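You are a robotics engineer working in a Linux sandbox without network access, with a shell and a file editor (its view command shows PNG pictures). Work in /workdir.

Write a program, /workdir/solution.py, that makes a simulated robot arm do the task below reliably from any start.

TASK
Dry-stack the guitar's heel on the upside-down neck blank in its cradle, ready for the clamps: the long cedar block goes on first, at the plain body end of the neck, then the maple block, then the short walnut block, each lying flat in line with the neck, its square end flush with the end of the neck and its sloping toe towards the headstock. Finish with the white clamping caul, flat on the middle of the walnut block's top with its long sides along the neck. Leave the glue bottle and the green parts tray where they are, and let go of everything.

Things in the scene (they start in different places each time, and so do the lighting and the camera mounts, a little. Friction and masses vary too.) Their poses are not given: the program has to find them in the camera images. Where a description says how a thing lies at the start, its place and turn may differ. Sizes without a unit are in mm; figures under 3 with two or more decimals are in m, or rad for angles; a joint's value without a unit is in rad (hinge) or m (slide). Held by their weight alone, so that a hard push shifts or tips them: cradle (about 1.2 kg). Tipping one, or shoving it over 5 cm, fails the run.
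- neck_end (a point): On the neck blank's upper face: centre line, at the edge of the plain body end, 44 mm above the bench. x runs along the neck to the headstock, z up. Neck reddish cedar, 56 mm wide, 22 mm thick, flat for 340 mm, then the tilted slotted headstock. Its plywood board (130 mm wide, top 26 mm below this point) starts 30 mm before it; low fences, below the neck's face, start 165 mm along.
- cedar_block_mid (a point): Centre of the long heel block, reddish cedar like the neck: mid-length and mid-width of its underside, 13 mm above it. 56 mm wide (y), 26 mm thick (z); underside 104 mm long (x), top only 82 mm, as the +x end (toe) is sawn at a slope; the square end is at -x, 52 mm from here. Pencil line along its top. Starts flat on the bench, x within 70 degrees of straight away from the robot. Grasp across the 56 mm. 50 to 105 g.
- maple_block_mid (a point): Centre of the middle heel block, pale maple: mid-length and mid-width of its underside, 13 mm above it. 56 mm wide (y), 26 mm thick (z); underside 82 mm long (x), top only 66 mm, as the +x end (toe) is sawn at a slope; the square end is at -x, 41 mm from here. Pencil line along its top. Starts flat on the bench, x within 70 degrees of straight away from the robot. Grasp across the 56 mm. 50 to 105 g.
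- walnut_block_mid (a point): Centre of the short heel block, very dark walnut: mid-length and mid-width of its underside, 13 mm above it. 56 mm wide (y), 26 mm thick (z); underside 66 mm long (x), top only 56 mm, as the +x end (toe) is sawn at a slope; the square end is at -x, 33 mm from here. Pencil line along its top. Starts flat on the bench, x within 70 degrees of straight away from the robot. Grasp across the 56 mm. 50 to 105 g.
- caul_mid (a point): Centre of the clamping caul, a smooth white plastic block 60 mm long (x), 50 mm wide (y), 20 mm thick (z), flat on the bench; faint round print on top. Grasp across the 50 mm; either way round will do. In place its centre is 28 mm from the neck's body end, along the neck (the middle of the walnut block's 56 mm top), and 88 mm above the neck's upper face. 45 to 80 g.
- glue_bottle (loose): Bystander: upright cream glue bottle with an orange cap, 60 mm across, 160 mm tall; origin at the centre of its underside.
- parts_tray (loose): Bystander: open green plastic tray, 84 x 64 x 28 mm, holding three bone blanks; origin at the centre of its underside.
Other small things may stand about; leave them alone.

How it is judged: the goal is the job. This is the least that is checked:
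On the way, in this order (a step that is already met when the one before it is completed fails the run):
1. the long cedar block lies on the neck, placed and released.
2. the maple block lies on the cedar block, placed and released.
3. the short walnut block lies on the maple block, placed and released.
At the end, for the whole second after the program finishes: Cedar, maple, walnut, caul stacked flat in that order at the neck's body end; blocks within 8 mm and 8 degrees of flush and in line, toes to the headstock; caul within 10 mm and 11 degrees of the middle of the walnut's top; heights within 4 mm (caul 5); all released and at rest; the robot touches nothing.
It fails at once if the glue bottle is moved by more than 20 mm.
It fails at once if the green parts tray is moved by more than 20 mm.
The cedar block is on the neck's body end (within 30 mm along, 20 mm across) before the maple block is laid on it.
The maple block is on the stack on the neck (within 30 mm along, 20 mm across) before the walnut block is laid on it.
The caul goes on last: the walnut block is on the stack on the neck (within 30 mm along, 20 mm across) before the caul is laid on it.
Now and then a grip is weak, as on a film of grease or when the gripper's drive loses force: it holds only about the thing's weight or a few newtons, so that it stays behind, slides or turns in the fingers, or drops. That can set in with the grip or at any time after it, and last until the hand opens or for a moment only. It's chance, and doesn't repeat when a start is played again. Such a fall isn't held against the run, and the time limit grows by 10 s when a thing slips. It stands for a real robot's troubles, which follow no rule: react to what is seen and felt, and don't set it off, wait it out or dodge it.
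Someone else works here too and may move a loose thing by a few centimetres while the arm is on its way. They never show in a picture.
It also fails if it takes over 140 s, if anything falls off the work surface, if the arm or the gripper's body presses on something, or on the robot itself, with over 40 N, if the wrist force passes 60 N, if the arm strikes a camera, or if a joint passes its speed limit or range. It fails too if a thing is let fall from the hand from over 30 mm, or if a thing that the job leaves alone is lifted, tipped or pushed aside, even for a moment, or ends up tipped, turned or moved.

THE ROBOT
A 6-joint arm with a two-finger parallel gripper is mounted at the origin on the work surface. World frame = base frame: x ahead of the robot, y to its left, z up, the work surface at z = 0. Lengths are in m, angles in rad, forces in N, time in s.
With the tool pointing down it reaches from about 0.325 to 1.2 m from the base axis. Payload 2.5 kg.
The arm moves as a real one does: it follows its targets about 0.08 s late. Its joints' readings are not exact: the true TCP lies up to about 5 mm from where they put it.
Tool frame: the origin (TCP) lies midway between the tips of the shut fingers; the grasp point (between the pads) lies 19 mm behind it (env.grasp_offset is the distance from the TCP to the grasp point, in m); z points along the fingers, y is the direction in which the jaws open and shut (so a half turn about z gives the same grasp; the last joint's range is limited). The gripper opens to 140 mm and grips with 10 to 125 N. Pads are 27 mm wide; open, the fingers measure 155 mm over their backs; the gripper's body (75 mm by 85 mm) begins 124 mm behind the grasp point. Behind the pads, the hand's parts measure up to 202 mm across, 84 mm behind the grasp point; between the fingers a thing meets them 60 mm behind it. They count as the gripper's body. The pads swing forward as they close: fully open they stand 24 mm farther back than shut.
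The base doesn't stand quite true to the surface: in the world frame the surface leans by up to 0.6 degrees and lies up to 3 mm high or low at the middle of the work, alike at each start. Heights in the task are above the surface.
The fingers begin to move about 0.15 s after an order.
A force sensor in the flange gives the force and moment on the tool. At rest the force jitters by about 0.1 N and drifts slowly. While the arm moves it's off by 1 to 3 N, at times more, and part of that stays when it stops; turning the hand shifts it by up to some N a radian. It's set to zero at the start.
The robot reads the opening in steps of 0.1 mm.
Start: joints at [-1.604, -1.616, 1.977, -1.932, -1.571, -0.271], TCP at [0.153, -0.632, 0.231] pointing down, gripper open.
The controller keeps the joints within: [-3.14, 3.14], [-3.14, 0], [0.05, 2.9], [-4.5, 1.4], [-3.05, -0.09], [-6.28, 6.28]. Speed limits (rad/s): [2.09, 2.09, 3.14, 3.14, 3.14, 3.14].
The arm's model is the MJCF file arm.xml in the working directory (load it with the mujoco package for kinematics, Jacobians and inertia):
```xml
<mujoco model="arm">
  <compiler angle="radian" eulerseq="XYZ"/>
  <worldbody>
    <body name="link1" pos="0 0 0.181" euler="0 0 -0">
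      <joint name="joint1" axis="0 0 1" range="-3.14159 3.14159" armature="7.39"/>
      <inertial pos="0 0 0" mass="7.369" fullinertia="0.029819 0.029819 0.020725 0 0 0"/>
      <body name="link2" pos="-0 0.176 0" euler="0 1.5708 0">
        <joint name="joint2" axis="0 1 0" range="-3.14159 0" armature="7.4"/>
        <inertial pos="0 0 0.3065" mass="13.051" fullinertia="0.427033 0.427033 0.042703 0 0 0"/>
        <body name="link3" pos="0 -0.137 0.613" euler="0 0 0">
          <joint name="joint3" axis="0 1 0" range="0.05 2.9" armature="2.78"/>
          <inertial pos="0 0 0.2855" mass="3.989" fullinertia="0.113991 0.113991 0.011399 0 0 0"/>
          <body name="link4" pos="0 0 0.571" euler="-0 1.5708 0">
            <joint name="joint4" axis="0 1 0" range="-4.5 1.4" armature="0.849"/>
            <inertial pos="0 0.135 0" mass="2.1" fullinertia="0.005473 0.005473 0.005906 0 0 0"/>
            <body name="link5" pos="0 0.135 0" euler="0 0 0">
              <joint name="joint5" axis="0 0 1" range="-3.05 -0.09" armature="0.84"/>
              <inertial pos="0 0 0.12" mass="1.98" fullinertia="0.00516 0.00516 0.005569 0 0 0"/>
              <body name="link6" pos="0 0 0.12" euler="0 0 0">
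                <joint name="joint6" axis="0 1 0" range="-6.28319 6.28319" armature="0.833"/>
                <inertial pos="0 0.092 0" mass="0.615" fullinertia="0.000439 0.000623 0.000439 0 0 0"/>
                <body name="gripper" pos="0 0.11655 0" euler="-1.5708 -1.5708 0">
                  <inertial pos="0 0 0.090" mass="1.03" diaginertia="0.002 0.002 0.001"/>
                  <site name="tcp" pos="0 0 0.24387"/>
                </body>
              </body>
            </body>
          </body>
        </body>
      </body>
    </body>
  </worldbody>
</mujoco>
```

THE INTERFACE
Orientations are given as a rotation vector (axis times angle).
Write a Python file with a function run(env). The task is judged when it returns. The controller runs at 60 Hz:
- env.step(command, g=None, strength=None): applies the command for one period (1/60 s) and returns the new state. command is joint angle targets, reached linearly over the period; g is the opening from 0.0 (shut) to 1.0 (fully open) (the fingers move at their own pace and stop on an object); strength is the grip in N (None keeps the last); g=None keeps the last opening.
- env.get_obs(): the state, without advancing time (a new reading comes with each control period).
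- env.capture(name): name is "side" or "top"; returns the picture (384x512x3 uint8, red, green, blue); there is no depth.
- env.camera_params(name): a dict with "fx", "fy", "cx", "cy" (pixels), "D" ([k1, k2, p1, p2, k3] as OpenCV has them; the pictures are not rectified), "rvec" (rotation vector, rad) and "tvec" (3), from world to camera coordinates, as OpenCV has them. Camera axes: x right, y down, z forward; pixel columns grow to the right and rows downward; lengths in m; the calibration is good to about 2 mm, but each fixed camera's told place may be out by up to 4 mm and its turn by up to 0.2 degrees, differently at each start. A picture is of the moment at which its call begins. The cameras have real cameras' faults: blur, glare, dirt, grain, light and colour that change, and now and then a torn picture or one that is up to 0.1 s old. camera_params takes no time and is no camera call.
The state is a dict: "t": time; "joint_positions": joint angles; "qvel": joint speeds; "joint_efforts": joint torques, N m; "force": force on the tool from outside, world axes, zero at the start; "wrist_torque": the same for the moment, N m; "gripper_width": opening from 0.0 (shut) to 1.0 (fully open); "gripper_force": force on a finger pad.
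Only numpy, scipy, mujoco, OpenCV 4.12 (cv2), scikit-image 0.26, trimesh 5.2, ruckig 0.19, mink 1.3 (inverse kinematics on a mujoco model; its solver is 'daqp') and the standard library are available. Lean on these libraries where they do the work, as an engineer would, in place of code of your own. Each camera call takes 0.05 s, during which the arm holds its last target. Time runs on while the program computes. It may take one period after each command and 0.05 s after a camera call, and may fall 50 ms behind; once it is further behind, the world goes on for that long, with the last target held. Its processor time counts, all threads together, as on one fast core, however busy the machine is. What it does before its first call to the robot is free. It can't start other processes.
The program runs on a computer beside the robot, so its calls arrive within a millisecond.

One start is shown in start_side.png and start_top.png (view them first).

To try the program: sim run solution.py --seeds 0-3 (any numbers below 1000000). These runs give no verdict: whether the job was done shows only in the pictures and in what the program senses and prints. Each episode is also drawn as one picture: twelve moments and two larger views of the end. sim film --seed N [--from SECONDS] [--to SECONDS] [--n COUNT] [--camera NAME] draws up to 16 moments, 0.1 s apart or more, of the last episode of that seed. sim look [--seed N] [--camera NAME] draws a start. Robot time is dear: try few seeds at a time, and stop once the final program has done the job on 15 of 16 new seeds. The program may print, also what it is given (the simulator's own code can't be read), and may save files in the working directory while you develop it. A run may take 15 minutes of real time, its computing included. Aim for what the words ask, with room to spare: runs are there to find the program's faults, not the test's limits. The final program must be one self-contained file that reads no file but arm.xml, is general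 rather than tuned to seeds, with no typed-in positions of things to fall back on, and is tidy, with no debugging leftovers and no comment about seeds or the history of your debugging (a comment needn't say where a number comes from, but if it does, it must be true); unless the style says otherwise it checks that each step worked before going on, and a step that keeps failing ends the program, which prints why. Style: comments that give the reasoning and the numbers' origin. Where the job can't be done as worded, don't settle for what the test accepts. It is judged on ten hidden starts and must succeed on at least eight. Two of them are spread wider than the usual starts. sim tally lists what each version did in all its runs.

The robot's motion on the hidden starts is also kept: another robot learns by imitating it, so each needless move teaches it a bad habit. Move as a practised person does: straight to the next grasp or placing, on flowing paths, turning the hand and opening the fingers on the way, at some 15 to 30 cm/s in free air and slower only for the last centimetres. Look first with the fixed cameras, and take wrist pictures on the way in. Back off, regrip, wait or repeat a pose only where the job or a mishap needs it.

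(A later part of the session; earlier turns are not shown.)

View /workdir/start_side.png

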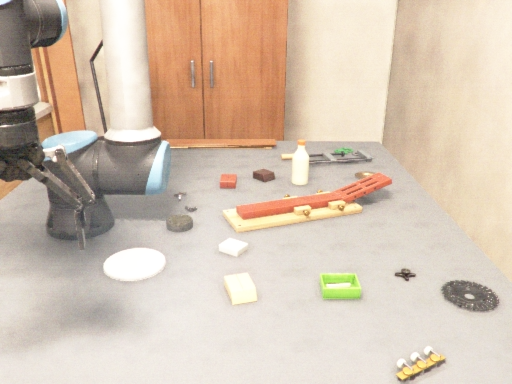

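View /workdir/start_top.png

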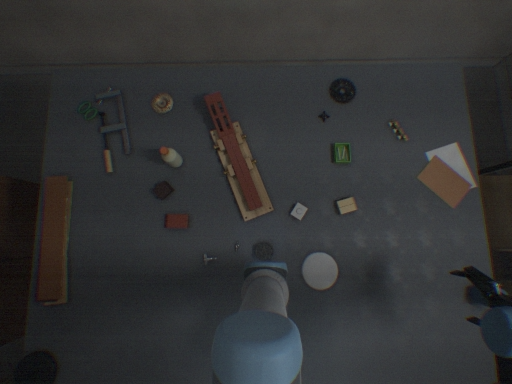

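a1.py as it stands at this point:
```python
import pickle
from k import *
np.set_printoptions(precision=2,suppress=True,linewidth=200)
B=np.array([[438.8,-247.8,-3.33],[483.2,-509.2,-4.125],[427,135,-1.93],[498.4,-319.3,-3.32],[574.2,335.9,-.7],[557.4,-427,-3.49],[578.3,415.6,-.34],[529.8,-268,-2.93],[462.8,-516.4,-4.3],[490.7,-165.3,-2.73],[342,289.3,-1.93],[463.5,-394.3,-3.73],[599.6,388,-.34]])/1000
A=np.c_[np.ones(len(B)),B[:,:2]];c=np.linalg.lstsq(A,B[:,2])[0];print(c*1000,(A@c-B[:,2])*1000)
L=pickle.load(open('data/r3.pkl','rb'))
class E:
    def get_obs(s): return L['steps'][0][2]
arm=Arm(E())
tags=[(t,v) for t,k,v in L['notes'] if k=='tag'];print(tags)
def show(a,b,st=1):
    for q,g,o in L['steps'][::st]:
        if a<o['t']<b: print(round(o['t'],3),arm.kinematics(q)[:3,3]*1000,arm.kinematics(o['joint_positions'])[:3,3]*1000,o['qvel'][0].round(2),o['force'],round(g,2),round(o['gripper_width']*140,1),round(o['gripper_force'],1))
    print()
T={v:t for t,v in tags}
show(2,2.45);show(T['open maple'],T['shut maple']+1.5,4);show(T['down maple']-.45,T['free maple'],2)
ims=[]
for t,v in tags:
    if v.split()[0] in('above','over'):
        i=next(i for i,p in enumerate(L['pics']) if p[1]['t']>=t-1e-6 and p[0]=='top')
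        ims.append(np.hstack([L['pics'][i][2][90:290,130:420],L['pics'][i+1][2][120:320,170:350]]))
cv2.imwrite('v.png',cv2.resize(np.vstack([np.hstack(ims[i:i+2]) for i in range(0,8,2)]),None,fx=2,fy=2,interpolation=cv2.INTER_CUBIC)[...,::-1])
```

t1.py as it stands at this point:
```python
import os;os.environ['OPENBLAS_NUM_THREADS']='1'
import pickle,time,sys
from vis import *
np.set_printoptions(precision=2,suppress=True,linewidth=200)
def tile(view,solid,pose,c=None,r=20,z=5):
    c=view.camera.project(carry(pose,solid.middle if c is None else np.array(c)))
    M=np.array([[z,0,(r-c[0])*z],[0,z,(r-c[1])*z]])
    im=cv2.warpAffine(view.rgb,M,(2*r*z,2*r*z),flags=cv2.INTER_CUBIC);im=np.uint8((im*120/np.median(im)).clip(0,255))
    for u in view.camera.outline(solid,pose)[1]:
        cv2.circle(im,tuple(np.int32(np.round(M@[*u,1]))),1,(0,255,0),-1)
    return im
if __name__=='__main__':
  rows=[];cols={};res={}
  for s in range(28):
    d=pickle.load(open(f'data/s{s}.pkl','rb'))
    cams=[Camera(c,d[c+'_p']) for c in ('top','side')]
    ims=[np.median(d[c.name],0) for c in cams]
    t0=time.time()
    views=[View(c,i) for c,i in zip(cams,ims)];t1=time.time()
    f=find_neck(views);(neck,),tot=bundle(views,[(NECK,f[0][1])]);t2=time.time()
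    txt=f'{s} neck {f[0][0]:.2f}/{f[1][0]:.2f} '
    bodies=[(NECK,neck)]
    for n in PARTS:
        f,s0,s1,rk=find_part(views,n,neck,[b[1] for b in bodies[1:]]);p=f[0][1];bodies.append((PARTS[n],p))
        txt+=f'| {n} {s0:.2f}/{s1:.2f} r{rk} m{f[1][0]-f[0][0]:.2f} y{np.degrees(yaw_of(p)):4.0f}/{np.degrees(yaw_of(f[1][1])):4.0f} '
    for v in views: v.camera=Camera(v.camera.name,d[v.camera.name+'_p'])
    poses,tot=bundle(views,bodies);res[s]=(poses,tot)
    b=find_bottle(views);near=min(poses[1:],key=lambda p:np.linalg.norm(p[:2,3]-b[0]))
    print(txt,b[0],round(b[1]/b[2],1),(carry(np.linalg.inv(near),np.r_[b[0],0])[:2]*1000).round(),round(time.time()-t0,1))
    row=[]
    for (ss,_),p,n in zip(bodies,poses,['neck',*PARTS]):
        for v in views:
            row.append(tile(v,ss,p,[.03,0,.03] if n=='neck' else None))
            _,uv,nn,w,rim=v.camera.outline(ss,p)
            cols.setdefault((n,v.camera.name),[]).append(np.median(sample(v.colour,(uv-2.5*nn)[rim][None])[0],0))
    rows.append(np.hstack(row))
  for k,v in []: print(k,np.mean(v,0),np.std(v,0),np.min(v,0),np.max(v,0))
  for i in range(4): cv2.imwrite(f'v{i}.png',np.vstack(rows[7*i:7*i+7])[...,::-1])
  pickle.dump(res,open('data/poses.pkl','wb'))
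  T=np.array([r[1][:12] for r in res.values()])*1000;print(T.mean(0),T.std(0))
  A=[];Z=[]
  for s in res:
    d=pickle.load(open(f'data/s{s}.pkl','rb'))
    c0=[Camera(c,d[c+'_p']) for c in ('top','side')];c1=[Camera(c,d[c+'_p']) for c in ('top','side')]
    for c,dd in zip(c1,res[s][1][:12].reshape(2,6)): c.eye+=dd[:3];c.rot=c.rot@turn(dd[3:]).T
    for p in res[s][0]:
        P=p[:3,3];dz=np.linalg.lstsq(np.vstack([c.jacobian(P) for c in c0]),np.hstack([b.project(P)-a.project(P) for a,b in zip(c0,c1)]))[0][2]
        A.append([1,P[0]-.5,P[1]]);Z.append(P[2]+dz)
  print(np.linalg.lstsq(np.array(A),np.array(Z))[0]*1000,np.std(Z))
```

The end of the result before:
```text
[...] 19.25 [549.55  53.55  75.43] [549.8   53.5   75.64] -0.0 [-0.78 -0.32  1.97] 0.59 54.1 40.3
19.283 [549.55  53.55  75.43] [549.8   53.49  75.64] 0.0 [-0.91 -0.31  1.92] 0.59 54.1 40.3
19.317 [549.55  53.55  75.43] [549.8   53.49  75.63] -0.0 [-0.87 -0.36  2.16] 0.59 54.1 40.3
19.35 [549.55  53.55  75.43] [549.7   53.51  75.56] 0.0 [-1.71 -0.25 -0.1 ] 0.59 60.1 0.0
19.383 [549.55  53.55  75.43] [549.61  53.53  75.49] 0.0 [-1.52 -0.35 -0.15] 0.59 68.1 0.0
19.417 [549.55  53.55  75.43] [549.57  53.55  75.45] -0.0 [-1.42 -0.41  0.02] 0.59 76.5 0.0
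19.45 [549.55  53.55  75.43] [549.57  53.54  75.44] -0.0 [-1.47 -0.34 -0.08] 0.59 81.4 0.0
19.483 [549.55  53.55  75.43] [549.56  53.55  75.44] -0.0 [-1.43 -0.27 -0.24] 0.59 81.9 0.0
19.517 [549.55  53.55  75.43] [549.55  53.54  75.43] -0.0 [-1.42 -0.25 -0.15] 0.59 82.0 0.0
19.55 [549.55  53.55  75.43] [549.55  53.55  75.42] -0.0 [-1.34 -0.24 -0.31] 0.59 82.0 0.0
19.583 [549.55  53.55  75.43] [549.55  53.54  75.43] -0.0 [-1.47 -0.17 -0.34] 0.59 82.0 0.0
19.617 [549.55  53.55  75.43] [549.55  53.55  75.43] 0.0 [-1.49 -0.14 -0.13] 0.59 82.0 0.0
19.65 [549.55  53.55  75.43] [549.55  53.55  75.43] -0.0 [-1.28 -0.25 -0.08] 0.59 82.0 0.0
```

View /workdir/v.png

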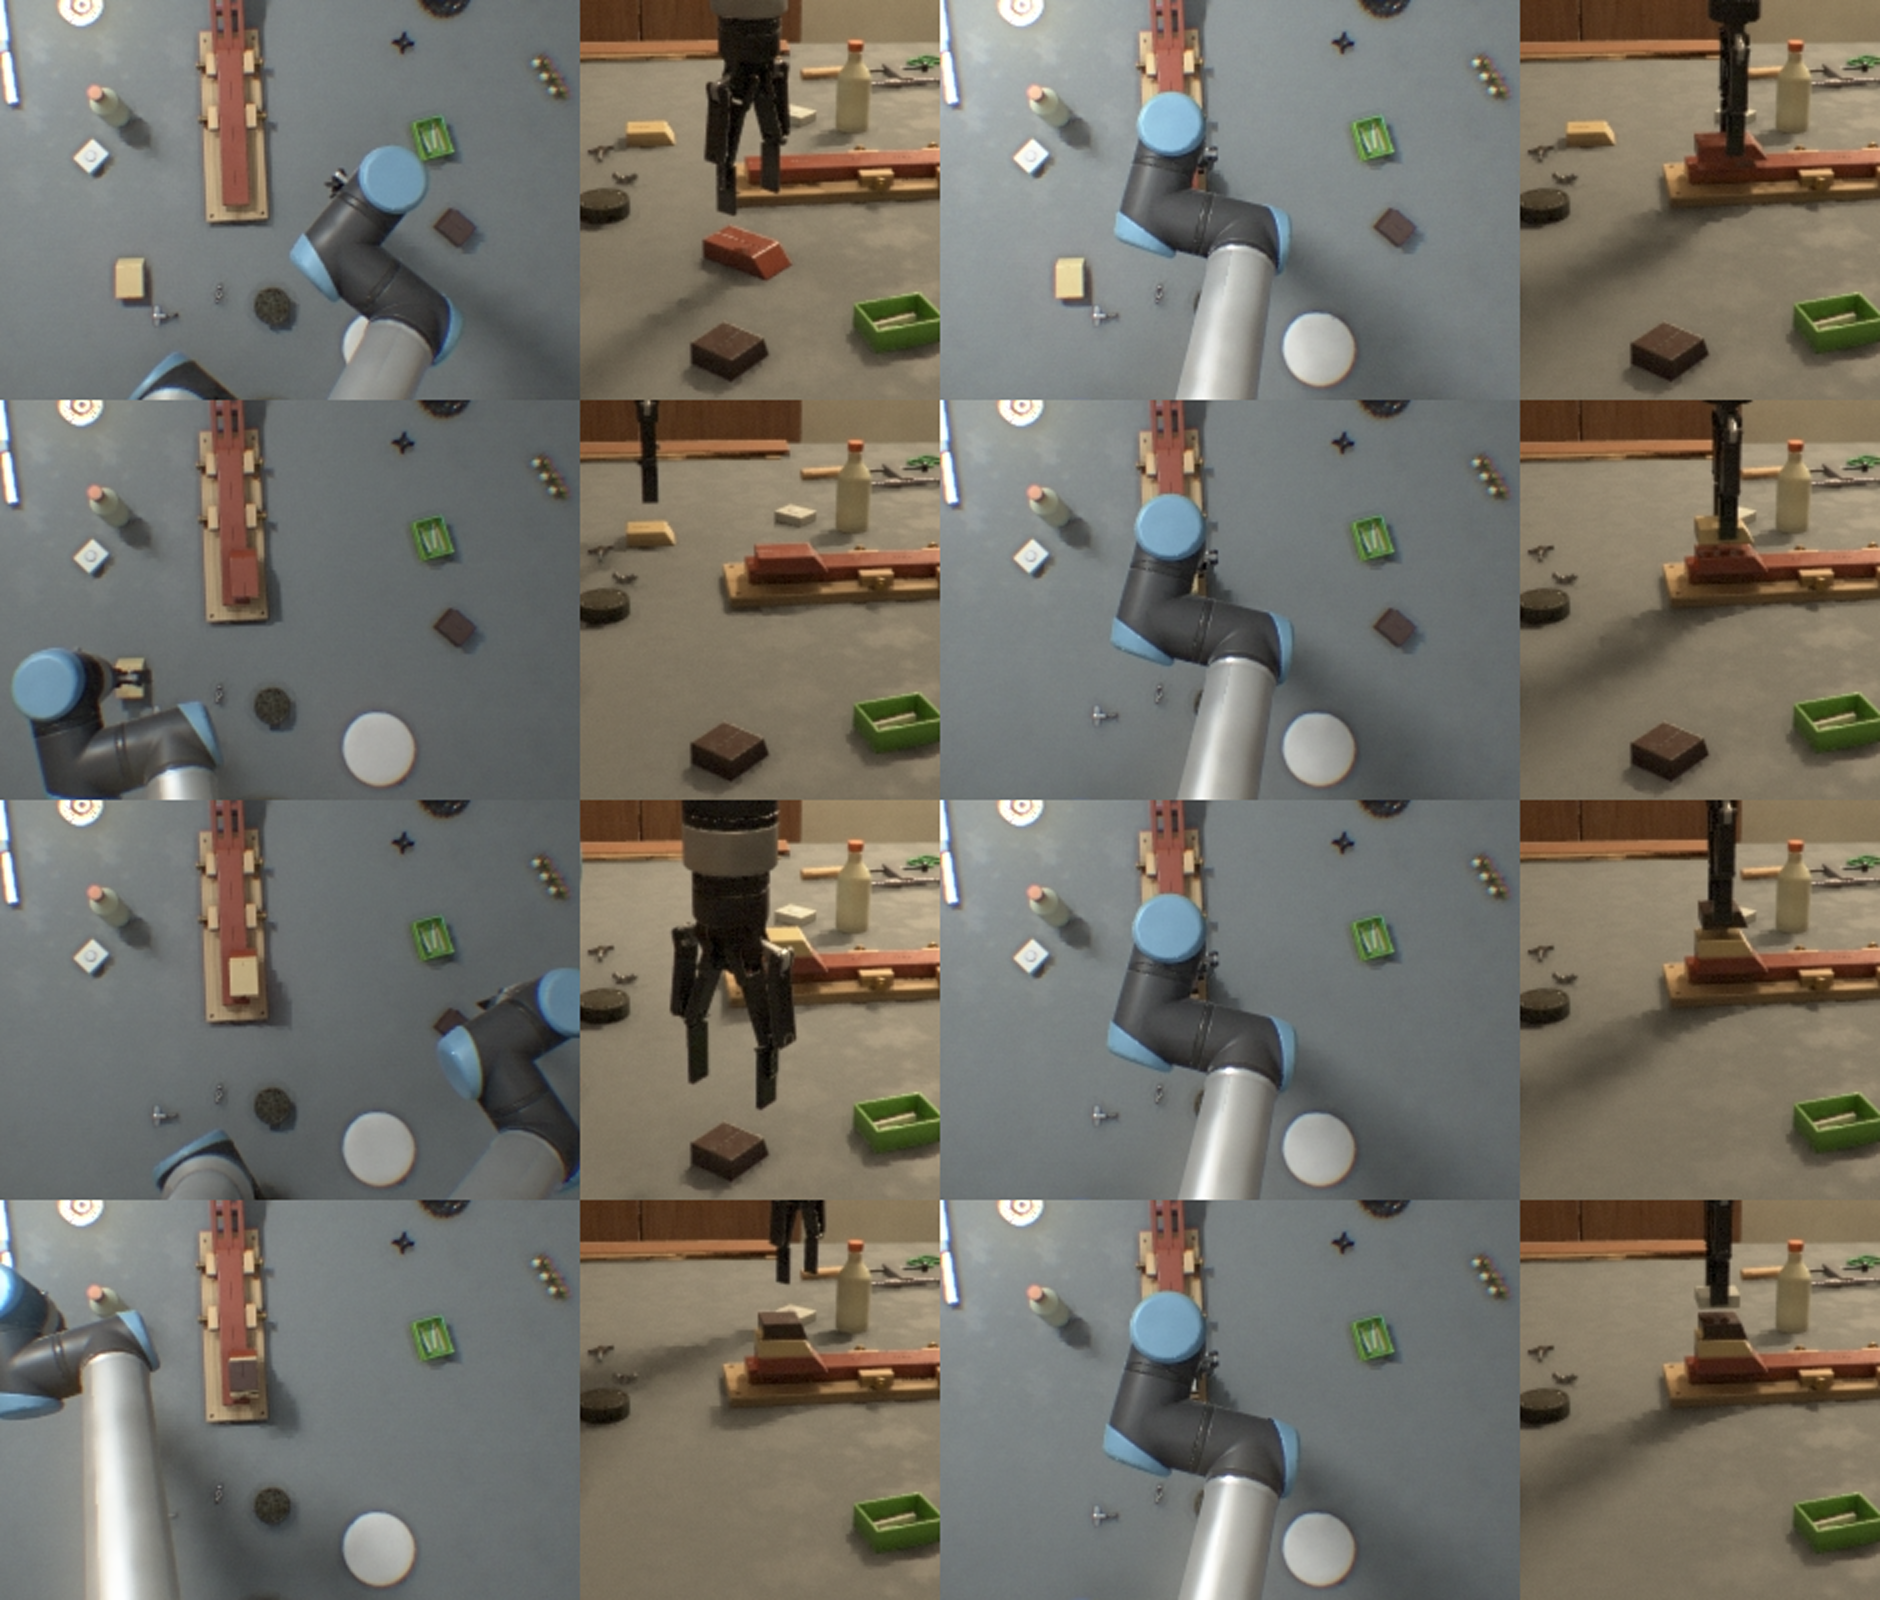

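```bash
cd /workdir; sed -i 's/^BENCH = .*/BENCH = np.array([-0.0044, 0.0045, 0.0036])/' vis.py; python t1.py | tail -2; cat >> a1.py <<'E'
print('CEDAR');show(T['open cedar']+.2,T['down cedar'],7)
E
python a1.py | sed -n '/CEDAR/,$p' | cut -d']' -f2-; cat > t3.py <<'E'
from t1 import *
res=pickle.load(open('data/poses.pkl','rb'))
def load(s):
    d=pickle.load(open(f'data/s{s}.pkl','rb'));vs=[]
    for c,dd in zip(('top','side'),res[s][1][:12].reshape(2,6)):
        v=View(Camera(c,d[c+'_p']),np.median(d[c],0));v.camera.eye+=dd[:3];v.camera.rot=v.camera.rot@turn(dd[3:]).T;vs.append(v)
    return vs
if __name__=='__main__':
  P=[]
  for s in res:
    v=load(s)[0];c=v.camera.project(np.array([.2,-.24,.01]));c=np.array([319.,266])
    m=np.uint8(v.colour[...,0]>.12);n,l,st,ce=cv2.connectedComponentsWithStats(m)
    k=[i for i in range(1,n) if 900<st[i,4]<1300 and np.linalg.norm(ce[i]-c)<25]
    if k:P.append(v.camera.at_height(ce[k[0]],.01)[:2]*1000)
  P=np.array(P);print(len(P),P.std(0),(P-P.mean(0)).T.round())
  rows=[]
  for s in (0,1,21):
    vs=load(s);p0=res[s][0][3];so=PARTS['walnut'];pa=[Patch(v,so,p0,(),6) for v in vs];row=[]
    for v in vs:
        c=v.camera.project(carry(p0,so.middle));row.append(tile(v,so,nudged(p0,np.r_[.3,0,0,0,0,0]),carry(np.linalg.inv(nudged(p0,np.r_[.3,0,0,0,0,0])),carry(p0,so.middle)),r=16,z=6))
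    for k in range(4):
        sc,p=search(vs,'walnut',so,p0[:2,3],yaw_of(p0)+k*np.pi/2+np.radians([-7,0,7]),.015,.003)[0];c,p=refine(pa,p,rounds=15)
        print(s,np.degrees(yaw_of(p)).round(),round(sc,2),[round(float(q.compare(p)[0])) for q in pa],np.array([v.scores('walnut',so,p,np.zeros((1,3))) for v in vs]).ravel())
        row+=[tile(v,so,p,r=16,z=6) for v in vs]
    rows.append(np.hstack(row))
  cv2.imwrite('v.png',cv2.convertScaleAbs(np.vstack(rows)[...,::-1],alpha=1.6))
E
python t3.py
```

View /workdir/v.png

```text
[ 0.07 -0.09 -1.93  0.27  0.11  0.37 -0.08  0.05  0.12 -0.22 -0.66 -0.31] [0.97 0.96 1.29 0.98 0.71 0.99 0.96 1.09 1.52 1.51 1.87 1.08]
[-1.76  1.65  3.26] 0.0033594044758144034
CEDAR
 [ 488.38 -163.35    4.99] -0.0 [-0.12 -0.01 -0.42] 0.0 79.7 0.0
 [ 488.56 -163.47    5.16] 0.0 [ 3.16 -1.85  5.95] 0.0 54.1 40.4
 [ 488.72 -163.6     5.29] -0.0 [-0.13  0.27  3.83] 0.0 54.1 40.8
 [ 488.71 -163.6     5.29] 0.0 [0.2  0.23 4.  ] 0.0 54.1 40.8
 [ 488.72 -163.6     5.3 ] 0.0 [0.08 0.04 4.  ] 0.0 54.1 40.8
 [ 488.67 -163.58    5.35] -0.0 [-0.2  -0.25 -0.02] 0.0 54.1 40.5
 [ 488.12 -163.18    8.04] 0.0 [ 0.04  1.24 -2.15] 0.0 54.1 40.4
 [ 488.   -163.09   19.83] 0.0 [ 0.32  1.02 -2.1 ] 0.0 54.1 40.4
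 [ 489.09 -160.69   47.36] 0.13 [-0.23 -1.51 -0.72] 0.0 54.1 40.4
 [ 493.79 -148.47   62.98] 0.32 [-0.75 -2.46 -0.4 ] 0.0 54.1 40.4
 [ 501.38 -125.26   69.25] 0.47 [ 0.82 -0.24 -2.95] 0.0 55.1 18.2
 [513.52 -87.7   73.32] 0.55 [-2.04 -1.18 -0.89] 0.0 55.2 17.3
 [523.2  -58.5   76.55] 0.5 [-0.44  0.08 -2.1 ] 0.0 55.2 17.3
 [532.35 -30.85  79.58] 0.49 [-0.59 -0.88 -2.58] 0.0 55.2 17.3
 [544.74   6.46  83.69] 0.49 [-2.41 -5.71 -2.38] 0.0 55.2 17.3
 [553.79  33.31  85.74] 0.37 [-0.5  -0.4  -0.16] 0.0 55.2 17.3
 [559.05  49.17  82.59] 0.17 [-1.44  1.58  0.37] 0.0 55.2 17.3
 [560.29  54.33  72.62] 0.01 [-2.05 -0.67 -0.88] 0.0 55.2 17.3
 [560.3   54.3   69.19] -0.0 [-1.64 -0.03 -1.67] 0.0 55.2 17.3
 [560.46  54.23  68.92] -0.0 [-1.46 -0.23 -1.26] 0.0 55.2 17.3
 [560.49  54.22  68.85] -0.0 [-1.35 -0.19 -1.3 ] 0.0 55.2 17.3
 [560.52  54.22  68.1 ] 0.0 [-1.39  0.09 -0.87] 0.0 55.2 17.3
 [560.51  54.22  66.36] -0.0 [-1.77  0.17 -0.88] 0.0 55.2 17.3
 [560.49  54.22  64.06] -0.0 [-1.54 -0.22 -1.11] 0.0 55.2 17.3
 [560.47  54.23  61.72] -0.0 [-1.07  0.47 -1.35] 0.0 55.2 17.3
 [560.48  54.22  59.39] -0.0 [-1.32 -0.35 -0.93] 0.0 55.2 17.3
 [560.47  54.23  57.04] -0.0 [-1.96 -0.1  -0.97] 0.0 55.2 17.3
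 [560.47  54.22  54.71] -0.0 [-1.98 -0.19 -1.3 ] 0.0 55.2 17.3
 [560.47  54.23  52.38] -0.0 [-1.18 -0.69 -0.31] 0.0 55.2 17.3
 [560.5   54.22  50.07] 0.0 [-1.89 -0.32  1.8 ] 0.0 55.2 17.6
 [560.67  54.22  47.88] -0.0 [-1.38  0.01  2.01] 0.0 55.2 18.1
 [560.69  54.22  45.56] 0.0 [-1.45  0.17  1.68] 0.0 55.3 17.4
 [560.69  54.22  43.23] -0.0 [-1.48 -0.12  1.37] 0.0 55.3 17.4
 [561.59  54.    42.09] 0.0 [-2.98  0.57 10.48] 0.0 54.6 38.8

25 [2.83 2.43] [[ 0. -2.  5.  2. -4. -1.  3. -3. -2. -1.  5. -1.  1. -2. -7. -2.  4. -0.  4.  1. -0. -1.  0. -3.  2.]
 [-0.  0.  3.  4. -0.  2. -0. -3.  1.  1. -3.  1.  1. -5.  3.  3. -2. -2.  4. -1. -3.  1. -2. -2. -2.]]
0 38.0 0.87 [240, 501] [0.58 0.28 0.72 0.45]
0 126.0 0.84 [283, 430] [0.51 0.28 0.72 0.45]
0 -147.0 0.79 [326, 850] [0.48 0.23 0.65 0.43]
0 -53.0 0.88 [275, 352] [0.56 0.27 0.74 0.47]
1 -34.0 1.12 [325, 395] [0.64 0.79 0.75 0.62]
1 56.0 1.11 [410, 558] [0.67 0.78 0.71 0.63]
1 145.0 1.03 [522, 662] [0.59 0.75 0.66 0.59]
1 -125.0 0.97 [598, 928] [0.6  0.62 0.63 0.59]
21 25.0 1.03 [409, 261] [0.62 0.76 0.71 0.45]
21 115.0 1.0 [450, 359] [0.61 0.76 0.67 0.46]
21 -155.0 0.97 [450, 425] [0.6  0.7  0.65 0.44]
21 -61.0 0.91 [647, 521] [0.54 0.6  0.65 0.44]
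```

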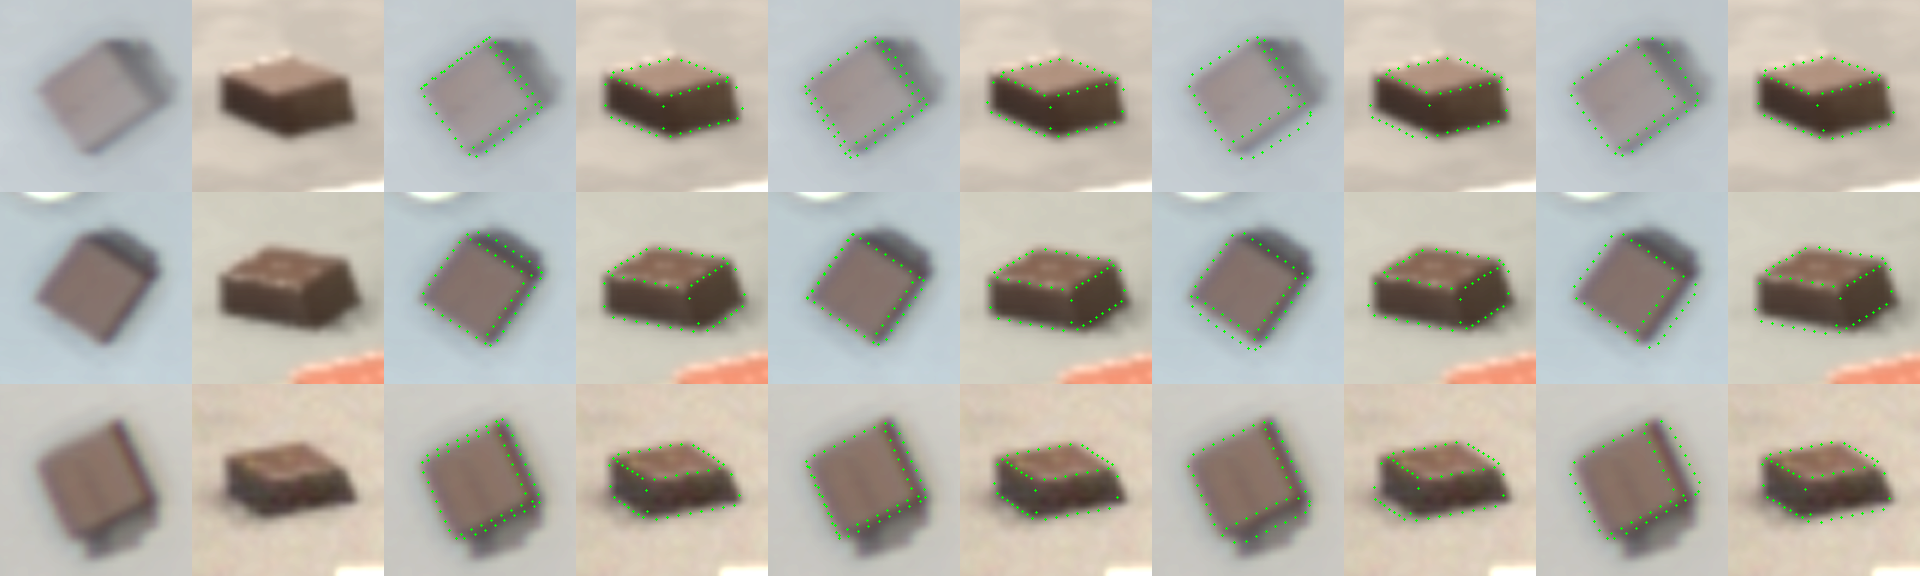

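```bash
cd /workdir; cat > solution.py <<'E'
"""Dry-stack a guitar heel (cedar, maple, walnut, caul) on the neck blank.

Seeing: every piece is a known six-faced solid. Colour proposes places, an outline score gives a
rough pose, and a render-and-compare fit in both cameras gives the pose to about a millimetre. The
cameras' errors together can exceed the job's tolerance, so they are first reconciled with each
other on the pieces, then tied to the arm by the round blue cap on its wrist.

Moving: a lead point runs along a few waypoints and the hand follows its moving average. That
rounds the corners, bounds the acceleration and lets a picture change the goal on the way.

Checking: the piece is looked at again on the way in, the grip is felt, the piece is measured in
the fingers, touch-down is felt, and the result is measured before the next piece is gripped. After
a mishap the arm steps out of the cameras' way, finds everything anew and carries on from there.

Poses are 4x4 matrices. A piece's origin is the middle of its underside, the neck's is on the bench
below its body end. The hand's origin is the TCP, with y across the jaws and z towards the wrist.
"""
from collections import deque
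from itertools import product

import cv2
import mujoco
import numpy as np
from scipy.spatial import cKDTree
from scipy.spatial.transform import Rotation

cv2.setNumThreads(1)  # The time of all threads is charged, so more of them gain nothing.


class Mishap(Exception):
    """A step went wrong; it can be tried again after a fresh look."""


class GiveUp(Exception):
    """The job cannot go on."""


# ------------------------------------------------------------------------------------- geometry

ALONG, ACROSS, UP = np.eye(3)

# The bench's lean against the robot's base, z = a + b x + c y, which is alike at each start.
# Fitted to 13 fingertip touches spread over the work area; they agree with it to 0.1 mm.
BENCH = (-0.0044, 0.0045, 0.0036)


def bench_z(x, y):
    return BENCH[0] + BENCH[1] * x + BENCH[2] * y


def turn(rotvec):
    return cv2.Rodrigues(np.asarray(rotvec, float))[0]


def frame(rot=np.eye(3), pos=(0, 0, 0)):
    pose = np.eye(4)
    pose[:3, :3], pose[:3, 3] = rot, pos
    return pose


def lying(x, y, yaw, height=0.0):
    """Pose of a thing that lies parallel to the bench, `height` above it."""
    return frame(turn([BENCH[2], -BENCH[1], 0]) @ turn(yaw * UP), [x, y, bench_z(x, y) + height])


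def moved(pose, shift=(0, 0, 0), rotvec=(0, 0, 0)):
    """The pose shifted, and turned about its own origin, in world axes."""
    return frame(turn(rotvec) @ pose[:3, :3], pose[:3, 3] + shift)


def apply(pose, pts):
    return pts @ pose[:3, :3].T + pose[:3, 3]


def yaw_of(pose):
    return np.arctan2(pose[1, 0], pose[0, 0])


def tilt_of(pose):
    return np.arccos(np.clip(pose[2, 2], -1, 1))


def wrap(angle):
    return (angle + np.pi) % (2 * np.pi) - np.pi


def grid(reach, pitch, u=ALONG, v=ACROSS):
    steps = np.arange(-reach, reach + 1e-6, pitch)
    return (steps[:, None, None] * u + steps[:, None] * v).reshape(-1, 3)


class Solid:
    """A box whose +x end may slope: its corners, its face planes and points along its edges."""

    FACES = np.array([(0, 3, 2, 1), (4, 5, 6, 7), (0, 1, 5, 4), (1, 2, 6, 5), (2, 3, 7, 6), (3, 0, 4, 7)])
    TOE = 3

    def __init__(self, material, back, under, top, width, z0, z1, open_end=False):
        self.material, self.back, self.width, self.height = material, back, width, z1
        w = width / 2
        self.corners = c = np.array([(x, y, z) for z, front in ((z0, back + under), (z1, back + top))
                                     for x, y in ((back, -w), (front, -w), (front, w), (back, w))])
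        self.middle = c.mean(0)
        normals = np.array([np.cross(c[f[1]] - c[f[0]], c[f[2]] - c[f[1]]) for f in self.FACES])
        self.normals = normals / np.linalg.norm(normals, axis=1, keepdims=True)
        self.offsets = (self.normals * c[self.FACES[:, 0]]).sum(1)
        points, directions, faces = [], [], []
        for i in range(6):
            for j in range(i):
                ends = np.intersect1d(self.FACES[i], self.FACES[j])
                if len(ends) < 2 or (open_end and self.TOE in (i, j)):
                    continue
                a, b = c[ends]
                length = np.linalg.norm(b - a)
                # About every second pixel, and clear of the corners, which the blur rounds off.
                for s in np.linspace(0.006, length - 0.006, max(2, int(length / 0.007) - 1)):
                    points.append(a + (b - a) * s / length)
                    directions.append((b - a) / length)
                    faces.append((i, j))
        self.points, self.directions, self.faces = map(np.array, (points, directions, faces))

    def outside(self, pose, pts):
        """Signed distances of world points from the six face planes."""
        return (pts - pose[:3, 3]) @ (pose[:3, :3] @ self.normals.T) - self.offsets

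    def hides(self, pose, eye, pts):
        """Whether it blocks the view of any point; shrunk by 2 mm, so that touching doesn't count."""
        start, end = self.outside(pose, pts) + 0.002, self.outside(pose, eye) + 0.002
        crossing = start / (start - end + 1e-12)
        enter = np.where(start > end, crossing, 0).max(1).clip(0)
        leave = np.where(start < end, crossing, 1).min(1).clip(None, 1)
        return (enter < leave).any()


# Sizes are the task's, but for the board's length, the fences and the bottle's shoulder, which are
# generous estimates from the pictures. The pieces stand in stacking order.
NECK = Solid("cedar", 0.0, 0.335, 0.335, 0.056, 0.022, 0.044, open_end=True)
BOARD = Solid("maple", -0.030, 0.420, 0.420, 0.130, 0.0, 0.018, open_end=True)
FENCES = Solid(None, 0.165, 0.180, 0.180, 0.150, 0.0, 0.044)
BOTTLE = (Solid(None, -0.030, 0.060, 0.060, 0.060, 0.0, 0.120),
          Solid(None, -0.018, 0.036, 0.036, 0.036, 0.120, 0.160))
CEDAR = Solid("cedar", -0.052, 0.104, 0.082, 0.056, 0.0, 0.026)
MAPLE = Solid("maple", -0.041, 0.082, 0.066, 0.056, 0.0, 0.026)
WALNUT = Solid("walnut", -0.033, 0.066, 0.056, 0.056, 0.0, 0.026)
CAUL = Solid("caul", -0.030, 0.060, 0.060, 0.050, 0.0, 0.020)
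PIECES = (CEDAR, MAPLE, WALNUT, CAUL)

# Where each piece belongs in the neck's frame: square ends flush, the caul 28 mm along.
SEATS = {CEDAR: (0.052, 0, 0.044), MAPLE: (0.041, 0, 0.070), WALNUT: (0.033, 0, 0.096), CAUL: (0.028, 0, 0.122)}

# Faces a fallen piece can rest on: its underside, its square end, its top and its two sides.
ON_END = turn(-np.pi / 2 * ACROSS)
RESTS = (np.eye(3), ON_END, turn(np.pi * ACROSS), turn(np.pi / 2 * ALONG), turn(-np.pi / 2 * ALONG))


def resting(piece, rot, xy, height=0.0):
    """Pose with the given turn, its middle over xy and its lowest corner `height` above the bench."""
    rot = lying(0, 0, 0)[:3, :3] @ rot
    lowest = ((piece.corners - piece.middle) @ rot[2]).min()
    return frame(rot, np.r_[xy, bench_z(*xy) + height - lowest] - rot @ piece.middle)


# -------------------------------------------------------------------------------------- pictures

# Red comes out this much larger than green, and blue smaller; measured by aligning the channels.
FRINGE = {"top": 0.0055, "side": 0.0}
# Steepness of an edge, as tanh(steepness * pixels): the values that fitted sample pictures best.
STEEPNESS = {"top": 1.3, "side": 1.1}
# Colours are log ratios to the grey bench round about, which cancels the light's level and tint:
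# (brightness, red - green, green - blue). Means and spreads are rounded from sample pictures.
OPPONENT = np.float32([[1 / 3, 1 / 3, 1 / 3], [1, -1, 0], [0, 1, -1]])
COLOURS = {
    "cedar": ((-0.25, 0.50, 0.17), (0.40, 0.17, 0.11)),
    "maple": ((0.25, 0.11, 0.29), (0.35, 0.07, 0.11)),
    "walnut": ((-0.60, 0.18, 0.06), (0.40, 0.09, 0.08)),
    "caul": ((0.50, 0.00, 0.04), (0.25, 0.06, 0.08)),
}


class Camera:
    """A pinhole model, and the maps that turn raw pictures into pinhole pictures."""

    def __init__(self, name, params):
        self.name, self.params = name, params
        self.focal = np.array([params["fx"], params["fy"]])
        self.centre = np.array([params["cx"], params["cy"]])
        self.reset()
        k = np.array([[self.focal[0], 0, self.centre[0]], [0, self.focal[1], self.centre[1]], [0, 0, 1]])
        raw = cv2.initUndistortRectifyMap(k, np.asarray(params["D"], float), None, k, (512, 384), cv2.CV_32FC2)[0]
        middle = np.float32([255.5, 191.5])
        self.maps = [(raw - middle) * np.float32(1 + s * FRINGE[name]) + middle for s in (1, 0, -1)]

    def reset(self):
        self.rot = turn(self.params["rvec"])
        self.eye = -self.rot.T @ np.asarray(self.params["tvec"], float)

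    def project(self, pts):
        p = (pts - self.eye) @ self.rot.T
        return p[..., :2] / p[..., 2:] * self.focal + self.centre

    def at_height(self, uv, z):
        ray = np.concatenate([(uv - self.centre) / self.focal, np.ones(uv.shape[:-1] + (1,))], -1) @ self.rot
        return self.eye + ray * (z - self.eye[2]) / ray[..., 2:]

    def rectify(self, image):
        return cv2.merge([cv2.remap(channel, where, None, cv2.INTER_LINEAR, borderMode=cv2.BORDER_REPLICATE)
                          for channel, where in zip(cv2.split(np.float32(image)), self.maps)])

    def outline(self, solid, pose):
        """Visible edge points: pixel, outward normal, length in the picture, and if on the rim."""
        facing = (solid.outside(pose, self.eye) > 0)[solid.faces].sum(1)
        seen = facing > 0
        uv = self.project(apply(pose, solid.points[seen]))
        d = self.project(apply(pose, solid.points[seen] + 0.001 * solid.directions[seen])) - uv
        length = np.hypot(*d.T) + 1e-9
        normal = d[:, ::-1] * [1, -1] / length[:, None]
        normal[((uv - self.project(apply(pose, solid.middle))) * normal).sum(1) < 0] *= -1
        return np.float32(uv), np.float32(normal), length, facing[seen] == 1


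def sample(image, uv):
    """The image's values at an array of pixel positions."""
    flat = np.float32(uv).reshape(-1, uv.shape[-2], 2)
    return cv2.remap(image, flat, None, cv2.INTER_LINEAR).reshape(uv.shape[:-1] + image.shape[2:])


def silhouette(camera, clouds, grow=1):
    """Mask of the convex hulls of some clouds of world points, grown by some pixels."""
    mask = np.zeros((384, 512), np.uint8)
    for pts in clouds:
        hull = cv2.convexHull(np.int32(camera.project(pts) * 16))
        cv2.fillConvexPoly(mask, hull, 1, shift=4)
        cv2.polylines(mask, [hull], True, 1, 2 * grow, shift=4)
    return mask


class View:
    """One picture: its colours against the bench, its edges, and where the arm was in it."""

    def __init__(self, camera, image, arm=()):
        self.camera, self.arm, self.likenesses = camera, arm, {}
        self.rgb = rgb = cv2.GaussianBlur(camera.rectify(image), (3, 3), 0.5) + 6  # keeps black's log tame
        # A median over 60 pixels passes over the pieces and leaves the bench.
        small = cv2.medianBlur(cv2.convertScaleAbs(cv2.resize(rgb, (128, 96), interpolation=cv2.INTER_AREA)), 15)
        ratio = rgb / cv2.resize(cv2.blur(np.float32(small), (3, 3)), (512, 384))
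        self.colour = cv2.transform(cv2.log(cv2.blur(ratio, (3, 3))), OPPONENT)
        tone = cv2.transform(ratio, OPPONENT)
        gx, gy = (cv2.Scharr(tone, -1, *order, scale=1 / 32) for order in ((1, 0), (0, 1)))
        self.tensor = cv2.merge([cv2.transform(g, np.ones((1, 3))) for g in (gx * gx, gx * gy, gy * gy)])
        # What counts as an edge, and as a mismatch, rises with this picture's grain.
        self.faint = np.sqrt(0.03 ** 2 + 3 * np.median(self.tensor[::8, ::8, ::2]))
        self.grain = 4 * np.median(((rgb[::8, 2::8] - rgb[::8, ::8]) ** 2).sum(-1))

    def likeness(self, material):
        if material not in self.likenesses:
            mean, spread = np.float32(COLOURS[material])
            d = cv2.transform(self.colour, np.c_[np.diag(1 / spread), -mean / spread])
            self.likenesses[material] = cv2.exp(cv2.transform(d * d, np.full((1, 3), -0.5)).clip(-20))
        return self.likenesses[material]

    def spots(self, material, pts):
        """How much each world point looks like the middle of a piece-sized spot of the material."""
        like = cv2.blur(self.likeness(material), (5, 5))
        ring = [turn(k * np.pi / 3 * UP)[0] for k in range(6)]
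        inner, outer = (np.mean([sample(like, self.camera.project(pts + radius * d)) for d in ring], 0)
                        for radius in (0.015, 0.07))
        return np.sqrt((inner - outer).clip(0))


class Sight:
    """One solid in one view, less what the arm and the other things hide of it."""

    def __init__(self, view, solid, pose, others=()):
        self.view, self.solid, self.camera = view, solid, view.camera
        eye, pts = self.camera.eye, apply(pose, solid.points)
        depth = np.linalg.norm(pts - eye, axis=1).max()
        covers = [cloud for cloud in view.arm if np.linalg.norm(cloud - eye, axis=1).min() < depth]
        covers += [apply(p, s.corners) for s, p in others if s is not solid and s.hides(p, eye, pts)]
        self.clear = 1 - silhouette(self.camera, covers)
        self.share = sample(self.clear, self.camera.project(pts)).mean()

    def scores(self, pose, shifts=np.zeros((1, 3))):
        """For each shift of the pose, how well edges and colour bear it out: near 1 where it is true."""
        uv, normal, length, rim = self.camera.outline(self.solid, pose)
        middle = apply(pose, self.solid.middle)
        uv = uv + np.float32(self.camera.project(middle + shifts) - self.camera.project(middle))[:, None]
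        xx, xy, yy = np.moveaxis(sample(self.view.tensor, uv), -1, 0)
        nx, ny = normal.T
        aligned = np.square((xx * (nx * nx) + xy * (2 * nx * ny) + yy * (ny * ny)) / (xx + yy + 1e-9))
        contrast = np.sqrt(xx + yy)
        edge = aligned * aligned * contrast / (contrast + self.view.faint)
        like = self.view.likeness(self.solid.material)
        colour_step = (sample(like, uv - 2 * normal) - sample(like, uv + 2 * normal)) * rim
        weight = np.float32(length * np.where(rim, 1.0, 0.4))  # edges between faces are often faint
        clear = sample(self.clear, uv)
        return ((edge + 0.7 * colour_step) * clear) @ weight / np.maximum(clear @ weight, 0.4 * weight.sum())


def vote(sights, pose, shifts=np.zeros((1, 3))):
    """The views' scores, each weighted by how much of the solid it sees."""
    return np.average([s.scores(pose, shifts) for s in sights], 0, [s.share + 1e-6 for s in sights])


def search(sights, poses, shifts):
    """Each pose at its best shift, as (score, pose), best first."""
    found = []
    for pose in poses:
        score = vote(sights, pose, shifts)
        found.append((score.max(), moved(pose, shifts[score.argmax()])))
    return sorted(found, key=lambda f: -f[0])


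def swivelled(pose, degrees, axis=UP):
    return [moved(pose, rotvec=angle * axis) for angle in np.radians(degrees)]


PROBE = np.array([0.0004] * 3 + [0.008] * 3)  # steps for derivatives, about a tenth of a pixel
PROBE_TURNS = np.array([np.eye(3)] * 4 + [turn(step) for step in np.diag(PROBE[3:])])
PROBE_SHIFTS = np.r_[np.zeros((1, 3)), np.diag(PROBE[:3]), np.zeros((3, 3))]
FREE = np.eye(6)
FLAT = FREE[:, [0, 1, 5]]  # x, y and yaw: all that is open for a thing that lies flat


class Patch:
    """The pixels round a solid, explained as faces of one colour each before a smooth background."""

    def __init__(self, sight, pose):
        self.camera, self.solid = sight.camera, sight.solid
        near = silhouette(self.camera, [apply(pose, self.solid.corners)], 5)
        x, y, w, h = cv2.boundingRect(near)
        window = np.s_[y:y + max(h, 2), x:x + max(w, 2)]
        self.origin, self.rgb = np.array([x, y]), sight.view.rgb[window].copy()
        self.use = np.float32(near[window] & sight.clear[window]).ravel()
        v, u = np.indices(self.rgb.shape[:2], np.float32).reshape(2, -1)
        self.pixels = np.stack([u, v, np.ones_like(u)])
        self.noise = 3 * (0.04 * self.rgb.mean()) ** 2 + sight.view.grain

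    def coverage(self, pose):
        """Share of each pixel under each visible face, at the pose and at its six probes."""
        pts = self.solid.corners @ (PROBE_TURNS @ pose[:3, :3]).transpose(0, 2, 1)
        uv = self.camera.project(pts + (pose[:3, 3] + PROBE_SHIFTS)[:, None]) - self.origin
        quads = uv[:, Solid.FACES[self.solid.outside(pose, self.camera.eye) > 0]]
        d = np.roll(quads, -1, 2) - quads
        inward = d[..., ::-1] * [1, -1] / (np.linalg.norm(d, axis=-1, keepdims=True) + 1e-9)
        lines = np.concatenate([inward, -(inward * quads).sum(-1, keepdims=True)], -1)
        t = np.tanh(np.float32(STEEPNESS[self.camera.name] * lines).reshape(-1, 3) @ self.pixels)
        t = t.reshape(*lines.shape[:3], -1)
        # Adding opposite sides, rather than multiplying them, stays true for faces thinner than the blur.
        return np.maximum(t[:, :, 0] + t[:, :, 2], 0) * np.maximum(t[:, :, 1] + t[:, :, 3], 0) / 4

    def compare(self, pose):
        """Robust mismatch at the pose, and the normal equations for a shift and a turn of it."""
        cover = self.coverage(pose)
        faces, rgb = cover[0], self.rgb.reshape(-1, 3)
        rest = (1 - faces.sum(0)).clip(0, 1)
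        pure = (rest.clip(0.5) ** 30 * self.use + 1e-7).reshape(*self.rgb.shape[:2], 1)
        spread = cv2.GaussianBlur(np.concatenate([self.rgb * pure, pure], 2), (13, 13), 1.5).reshape(-1, 4)
        behind = spread[:, :3] / spread[:, 3:]
        own, weight = rgb - rest[:, None] * behind, self.use
        for _ in range(2):
            a = faces * weight
            paint = np.linalg.solve(a @ faces.T + 0.05 * np.eye(len(a), dtype=np.float32),
                                    a @ own + 0.05 * rgb.mean(0))
            # A sliver of a face must not explain a misfit away by taking on an impossible colour.
            paint = paint.clip(0.25 * paint[a.sum(1).argmax()], 261)
            miss = own - faces.T @ paint
            error = np.sqrt(1 + np.einsum("ij,ij->i", miss, miss) / self.noise)
            weight = self.use / error
        d = cover[1:] - faces
        jac = d.transpose(0, 2, 1) @ paint - d.sum(1)[..., None] * behind
        weighted = (jac * (weight / self.noise)[:, None]).reshape(6, -1)
        return (2 * self.use @ (error - 1), weighted @ jac.reshape(6, -1).T / np.outer(PROBE, PROBE),
                weighted @ miss.ravel() / PROBE)


def refine(patches, pose, basis=FLAT, rounds=6):
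    """Gauss-Newton fit within the motions in `basis`; gives (mismatch, pose)."""
    damping = np.diag([0.005 ** -2] * 3 + [0.1 ** -2] * 3)
    for _ in range(rounds):
        cost, h, g = map(sum, zip(*(patch.compare(pose) for patch in patches)))
        # Robust weights make the plain step too short.
        step = 1.4 * basis @ np.linalg.solve(basis.T @ (h + damping) @ basis, basis.T @ g)
        pose = moved(pose, step[:3], step[3:])
        if np.abs(step / PROBE).max() < 0.3:
            break
    return cost, pose


# The blue cap on the wrist is a disc on the tool's axis; its size and place are fitted to pictures.
CAP_RADIUS = 0.045
CAP_HEIGHT = 0.410
CAP_BIAS = np.array([0.0, 0.0, 0.0])


def cap_offset(view, hand):
    """Where the top camera sees the hand, less where the joints put it; None if the cap is unclear."""
    centre = apply(hand, CAP_HEIGHT * UP)
    angles = np.linspace(0, 2 * np.pi, 48, endpoint=False)
    rays = np.c_[np.cos(angles), np.sin(angles), 0 * angles]
    radii = CAP_RADIUS + np.arange(-0.018, 0.018, 0.0005)
    rgb = sample(view.rgb, view.camera.project(centre + rays[:, None] * radii[:, None]))
    blue = cv2.GaussianBlur(rgb[..., 2] - rgb[..., 0], (13, 1), 2.5)
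    rim = radii[np.gradient(blue, axis=1).argmin(1)]
    design, weight = np.c_[rays[:, :2], np.ones(len(rays))], np.ones(len(rays))
    for _ in range(8):
        circle = np.linalg.lstsq(design * weight[:, None], rim * weight, rcond=None)[0]
        miss = np.abs(design @ circle - rim)
        weight = 1 / np.sqrt(1 + (miss / 0.001) ** 2)
    if np.percentile(miss, 70) > 0.002 or abs(circle[2] - CAP_RADIUS) > 0.004:
        return None
    return np.r_[circle[:2], 0] + CAP_BIAS


# ------------------------------------------------------------------------------------- the scene

class Scene:
    """Where everything is believed to be, in the frame of the reconciled cameras."""

    def __init__(self, views):
        self.poses, self.usual = {}, {}
        self.bottle = self.find_bottle(views)
        self.poses[NECK] = self.find_neck(views)
        self.reconcile(views, 4)
        for piece in PIECES:
            self.poses[piece] = self.find_piece(views, piece)
        for view in views:
            view.camera.reset()
        self.reconcile(views, 6)
        # The walnut's toe is only 10 mm long, so its heading is safe only once the cameras agree.
        self.poses[WALNUT] = self.choose_heading(views, WALNUT, self.poses[WALNUT])
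        self.first_places = {piece: self.poses[piece] for piece in PIECES}
        for solid, pose in self.poses.items():
            for sight in self.sights(views, solid, pose, 0):
                self.usual[solid, sight.camera] = np.clip(sight.scores(pose)[0], 0.4, 1.0)
        self.clutter = self.find_clutter(views[0])
        self.backdrop = views[0].colour.copy()

    def bodies(self, but=None):
        found = list(self.poses.items()) + [(part, self.bottle) for part in BOTTLE]
        if NECK in self.poses:
            found.append((BOARD, self.poses[NECK]))
        return [(solid, pose) for solid, pose in found if solid is not but]

    def sights(self, views, solid, pose, least=0.4):
        sights = [Sight(view, solid, pose, self.bodies()) for view in views]
        return [sight for sight in sights if sight.share >= least]

    @staticmethod
    def bench_points(pitch, height):
        """A grid over the bench in front of the robot."""
        x, y = np.meshgrid(np.arange(0.1, 1.0, pitch), np.arange(-0.75, 0.75, pitch))
        return np.stack([x, y, bench_z(x, y) + height], -1)

    def find_bottle(self, views):
        """The place where both cameras see an orange spot at cap height, above something cream."""
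        pts, heat = self.bench_points(0.005, 0.154), 1
        for view in views:
            orange = view.colour[..., 1] + view.colour[..., 2]
            heat = heat * sample(orange - cv2.blur(orange, (15, 15)), view.camera.project(pts)).clip(0)
        below = sample(cv2.blur(views[1].colour, (9, 15)), views[1].camera.project(pts - 0.09 * UP))
        heat *= (below[..., 2] - below[..., 1]).clip(0.01, 0.1)
        return lying(*pts.reshape(-1, 3)[heat.argmax(), :2], 0)

    def find_neck(self, views):
        """Tries both ends of every large reddish blob as the body end of a neck on a board."""
        top, found = views[0], []
        red = (top.colour[..., 1] > 0.15) & (top.colour[..., 1] - top.colour[..., 2] > 0.1)
        count, labels, stats, _ = cv2.connectedComponentsWithStats(np.uint8(red))
        for label in range(1, count):
            if not 400 < stats[label, cv2.CC_STAT_AREA] < 5000:  # neck and headstock: about 1800 pixels
                continue
            pts = top.camera.at_height(np.argwhere(labels == label)[:, ::-1], NECK.height)[:, :2]
            middle, axis = pts.mean(0), np.linalg.eigh(np.cov(pts.T))[1][:, 1]
            for d in (axis, -axis):
                guess = lying(*(middle + d * np.percentile((pts - middle) @ d, 0.5)), np.arctan2(d[1], d[0]))
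                # Glare can bleach the end of the blob, so the search reaches far along the neck.
                shifts = np.array([a * guess[:3, 0] + b * guess[:3, 1] for a in np.arange(-0.08, 0.02, 0.004)
                                   for b in np.arange(-0.008, 0.009, 0.004)])
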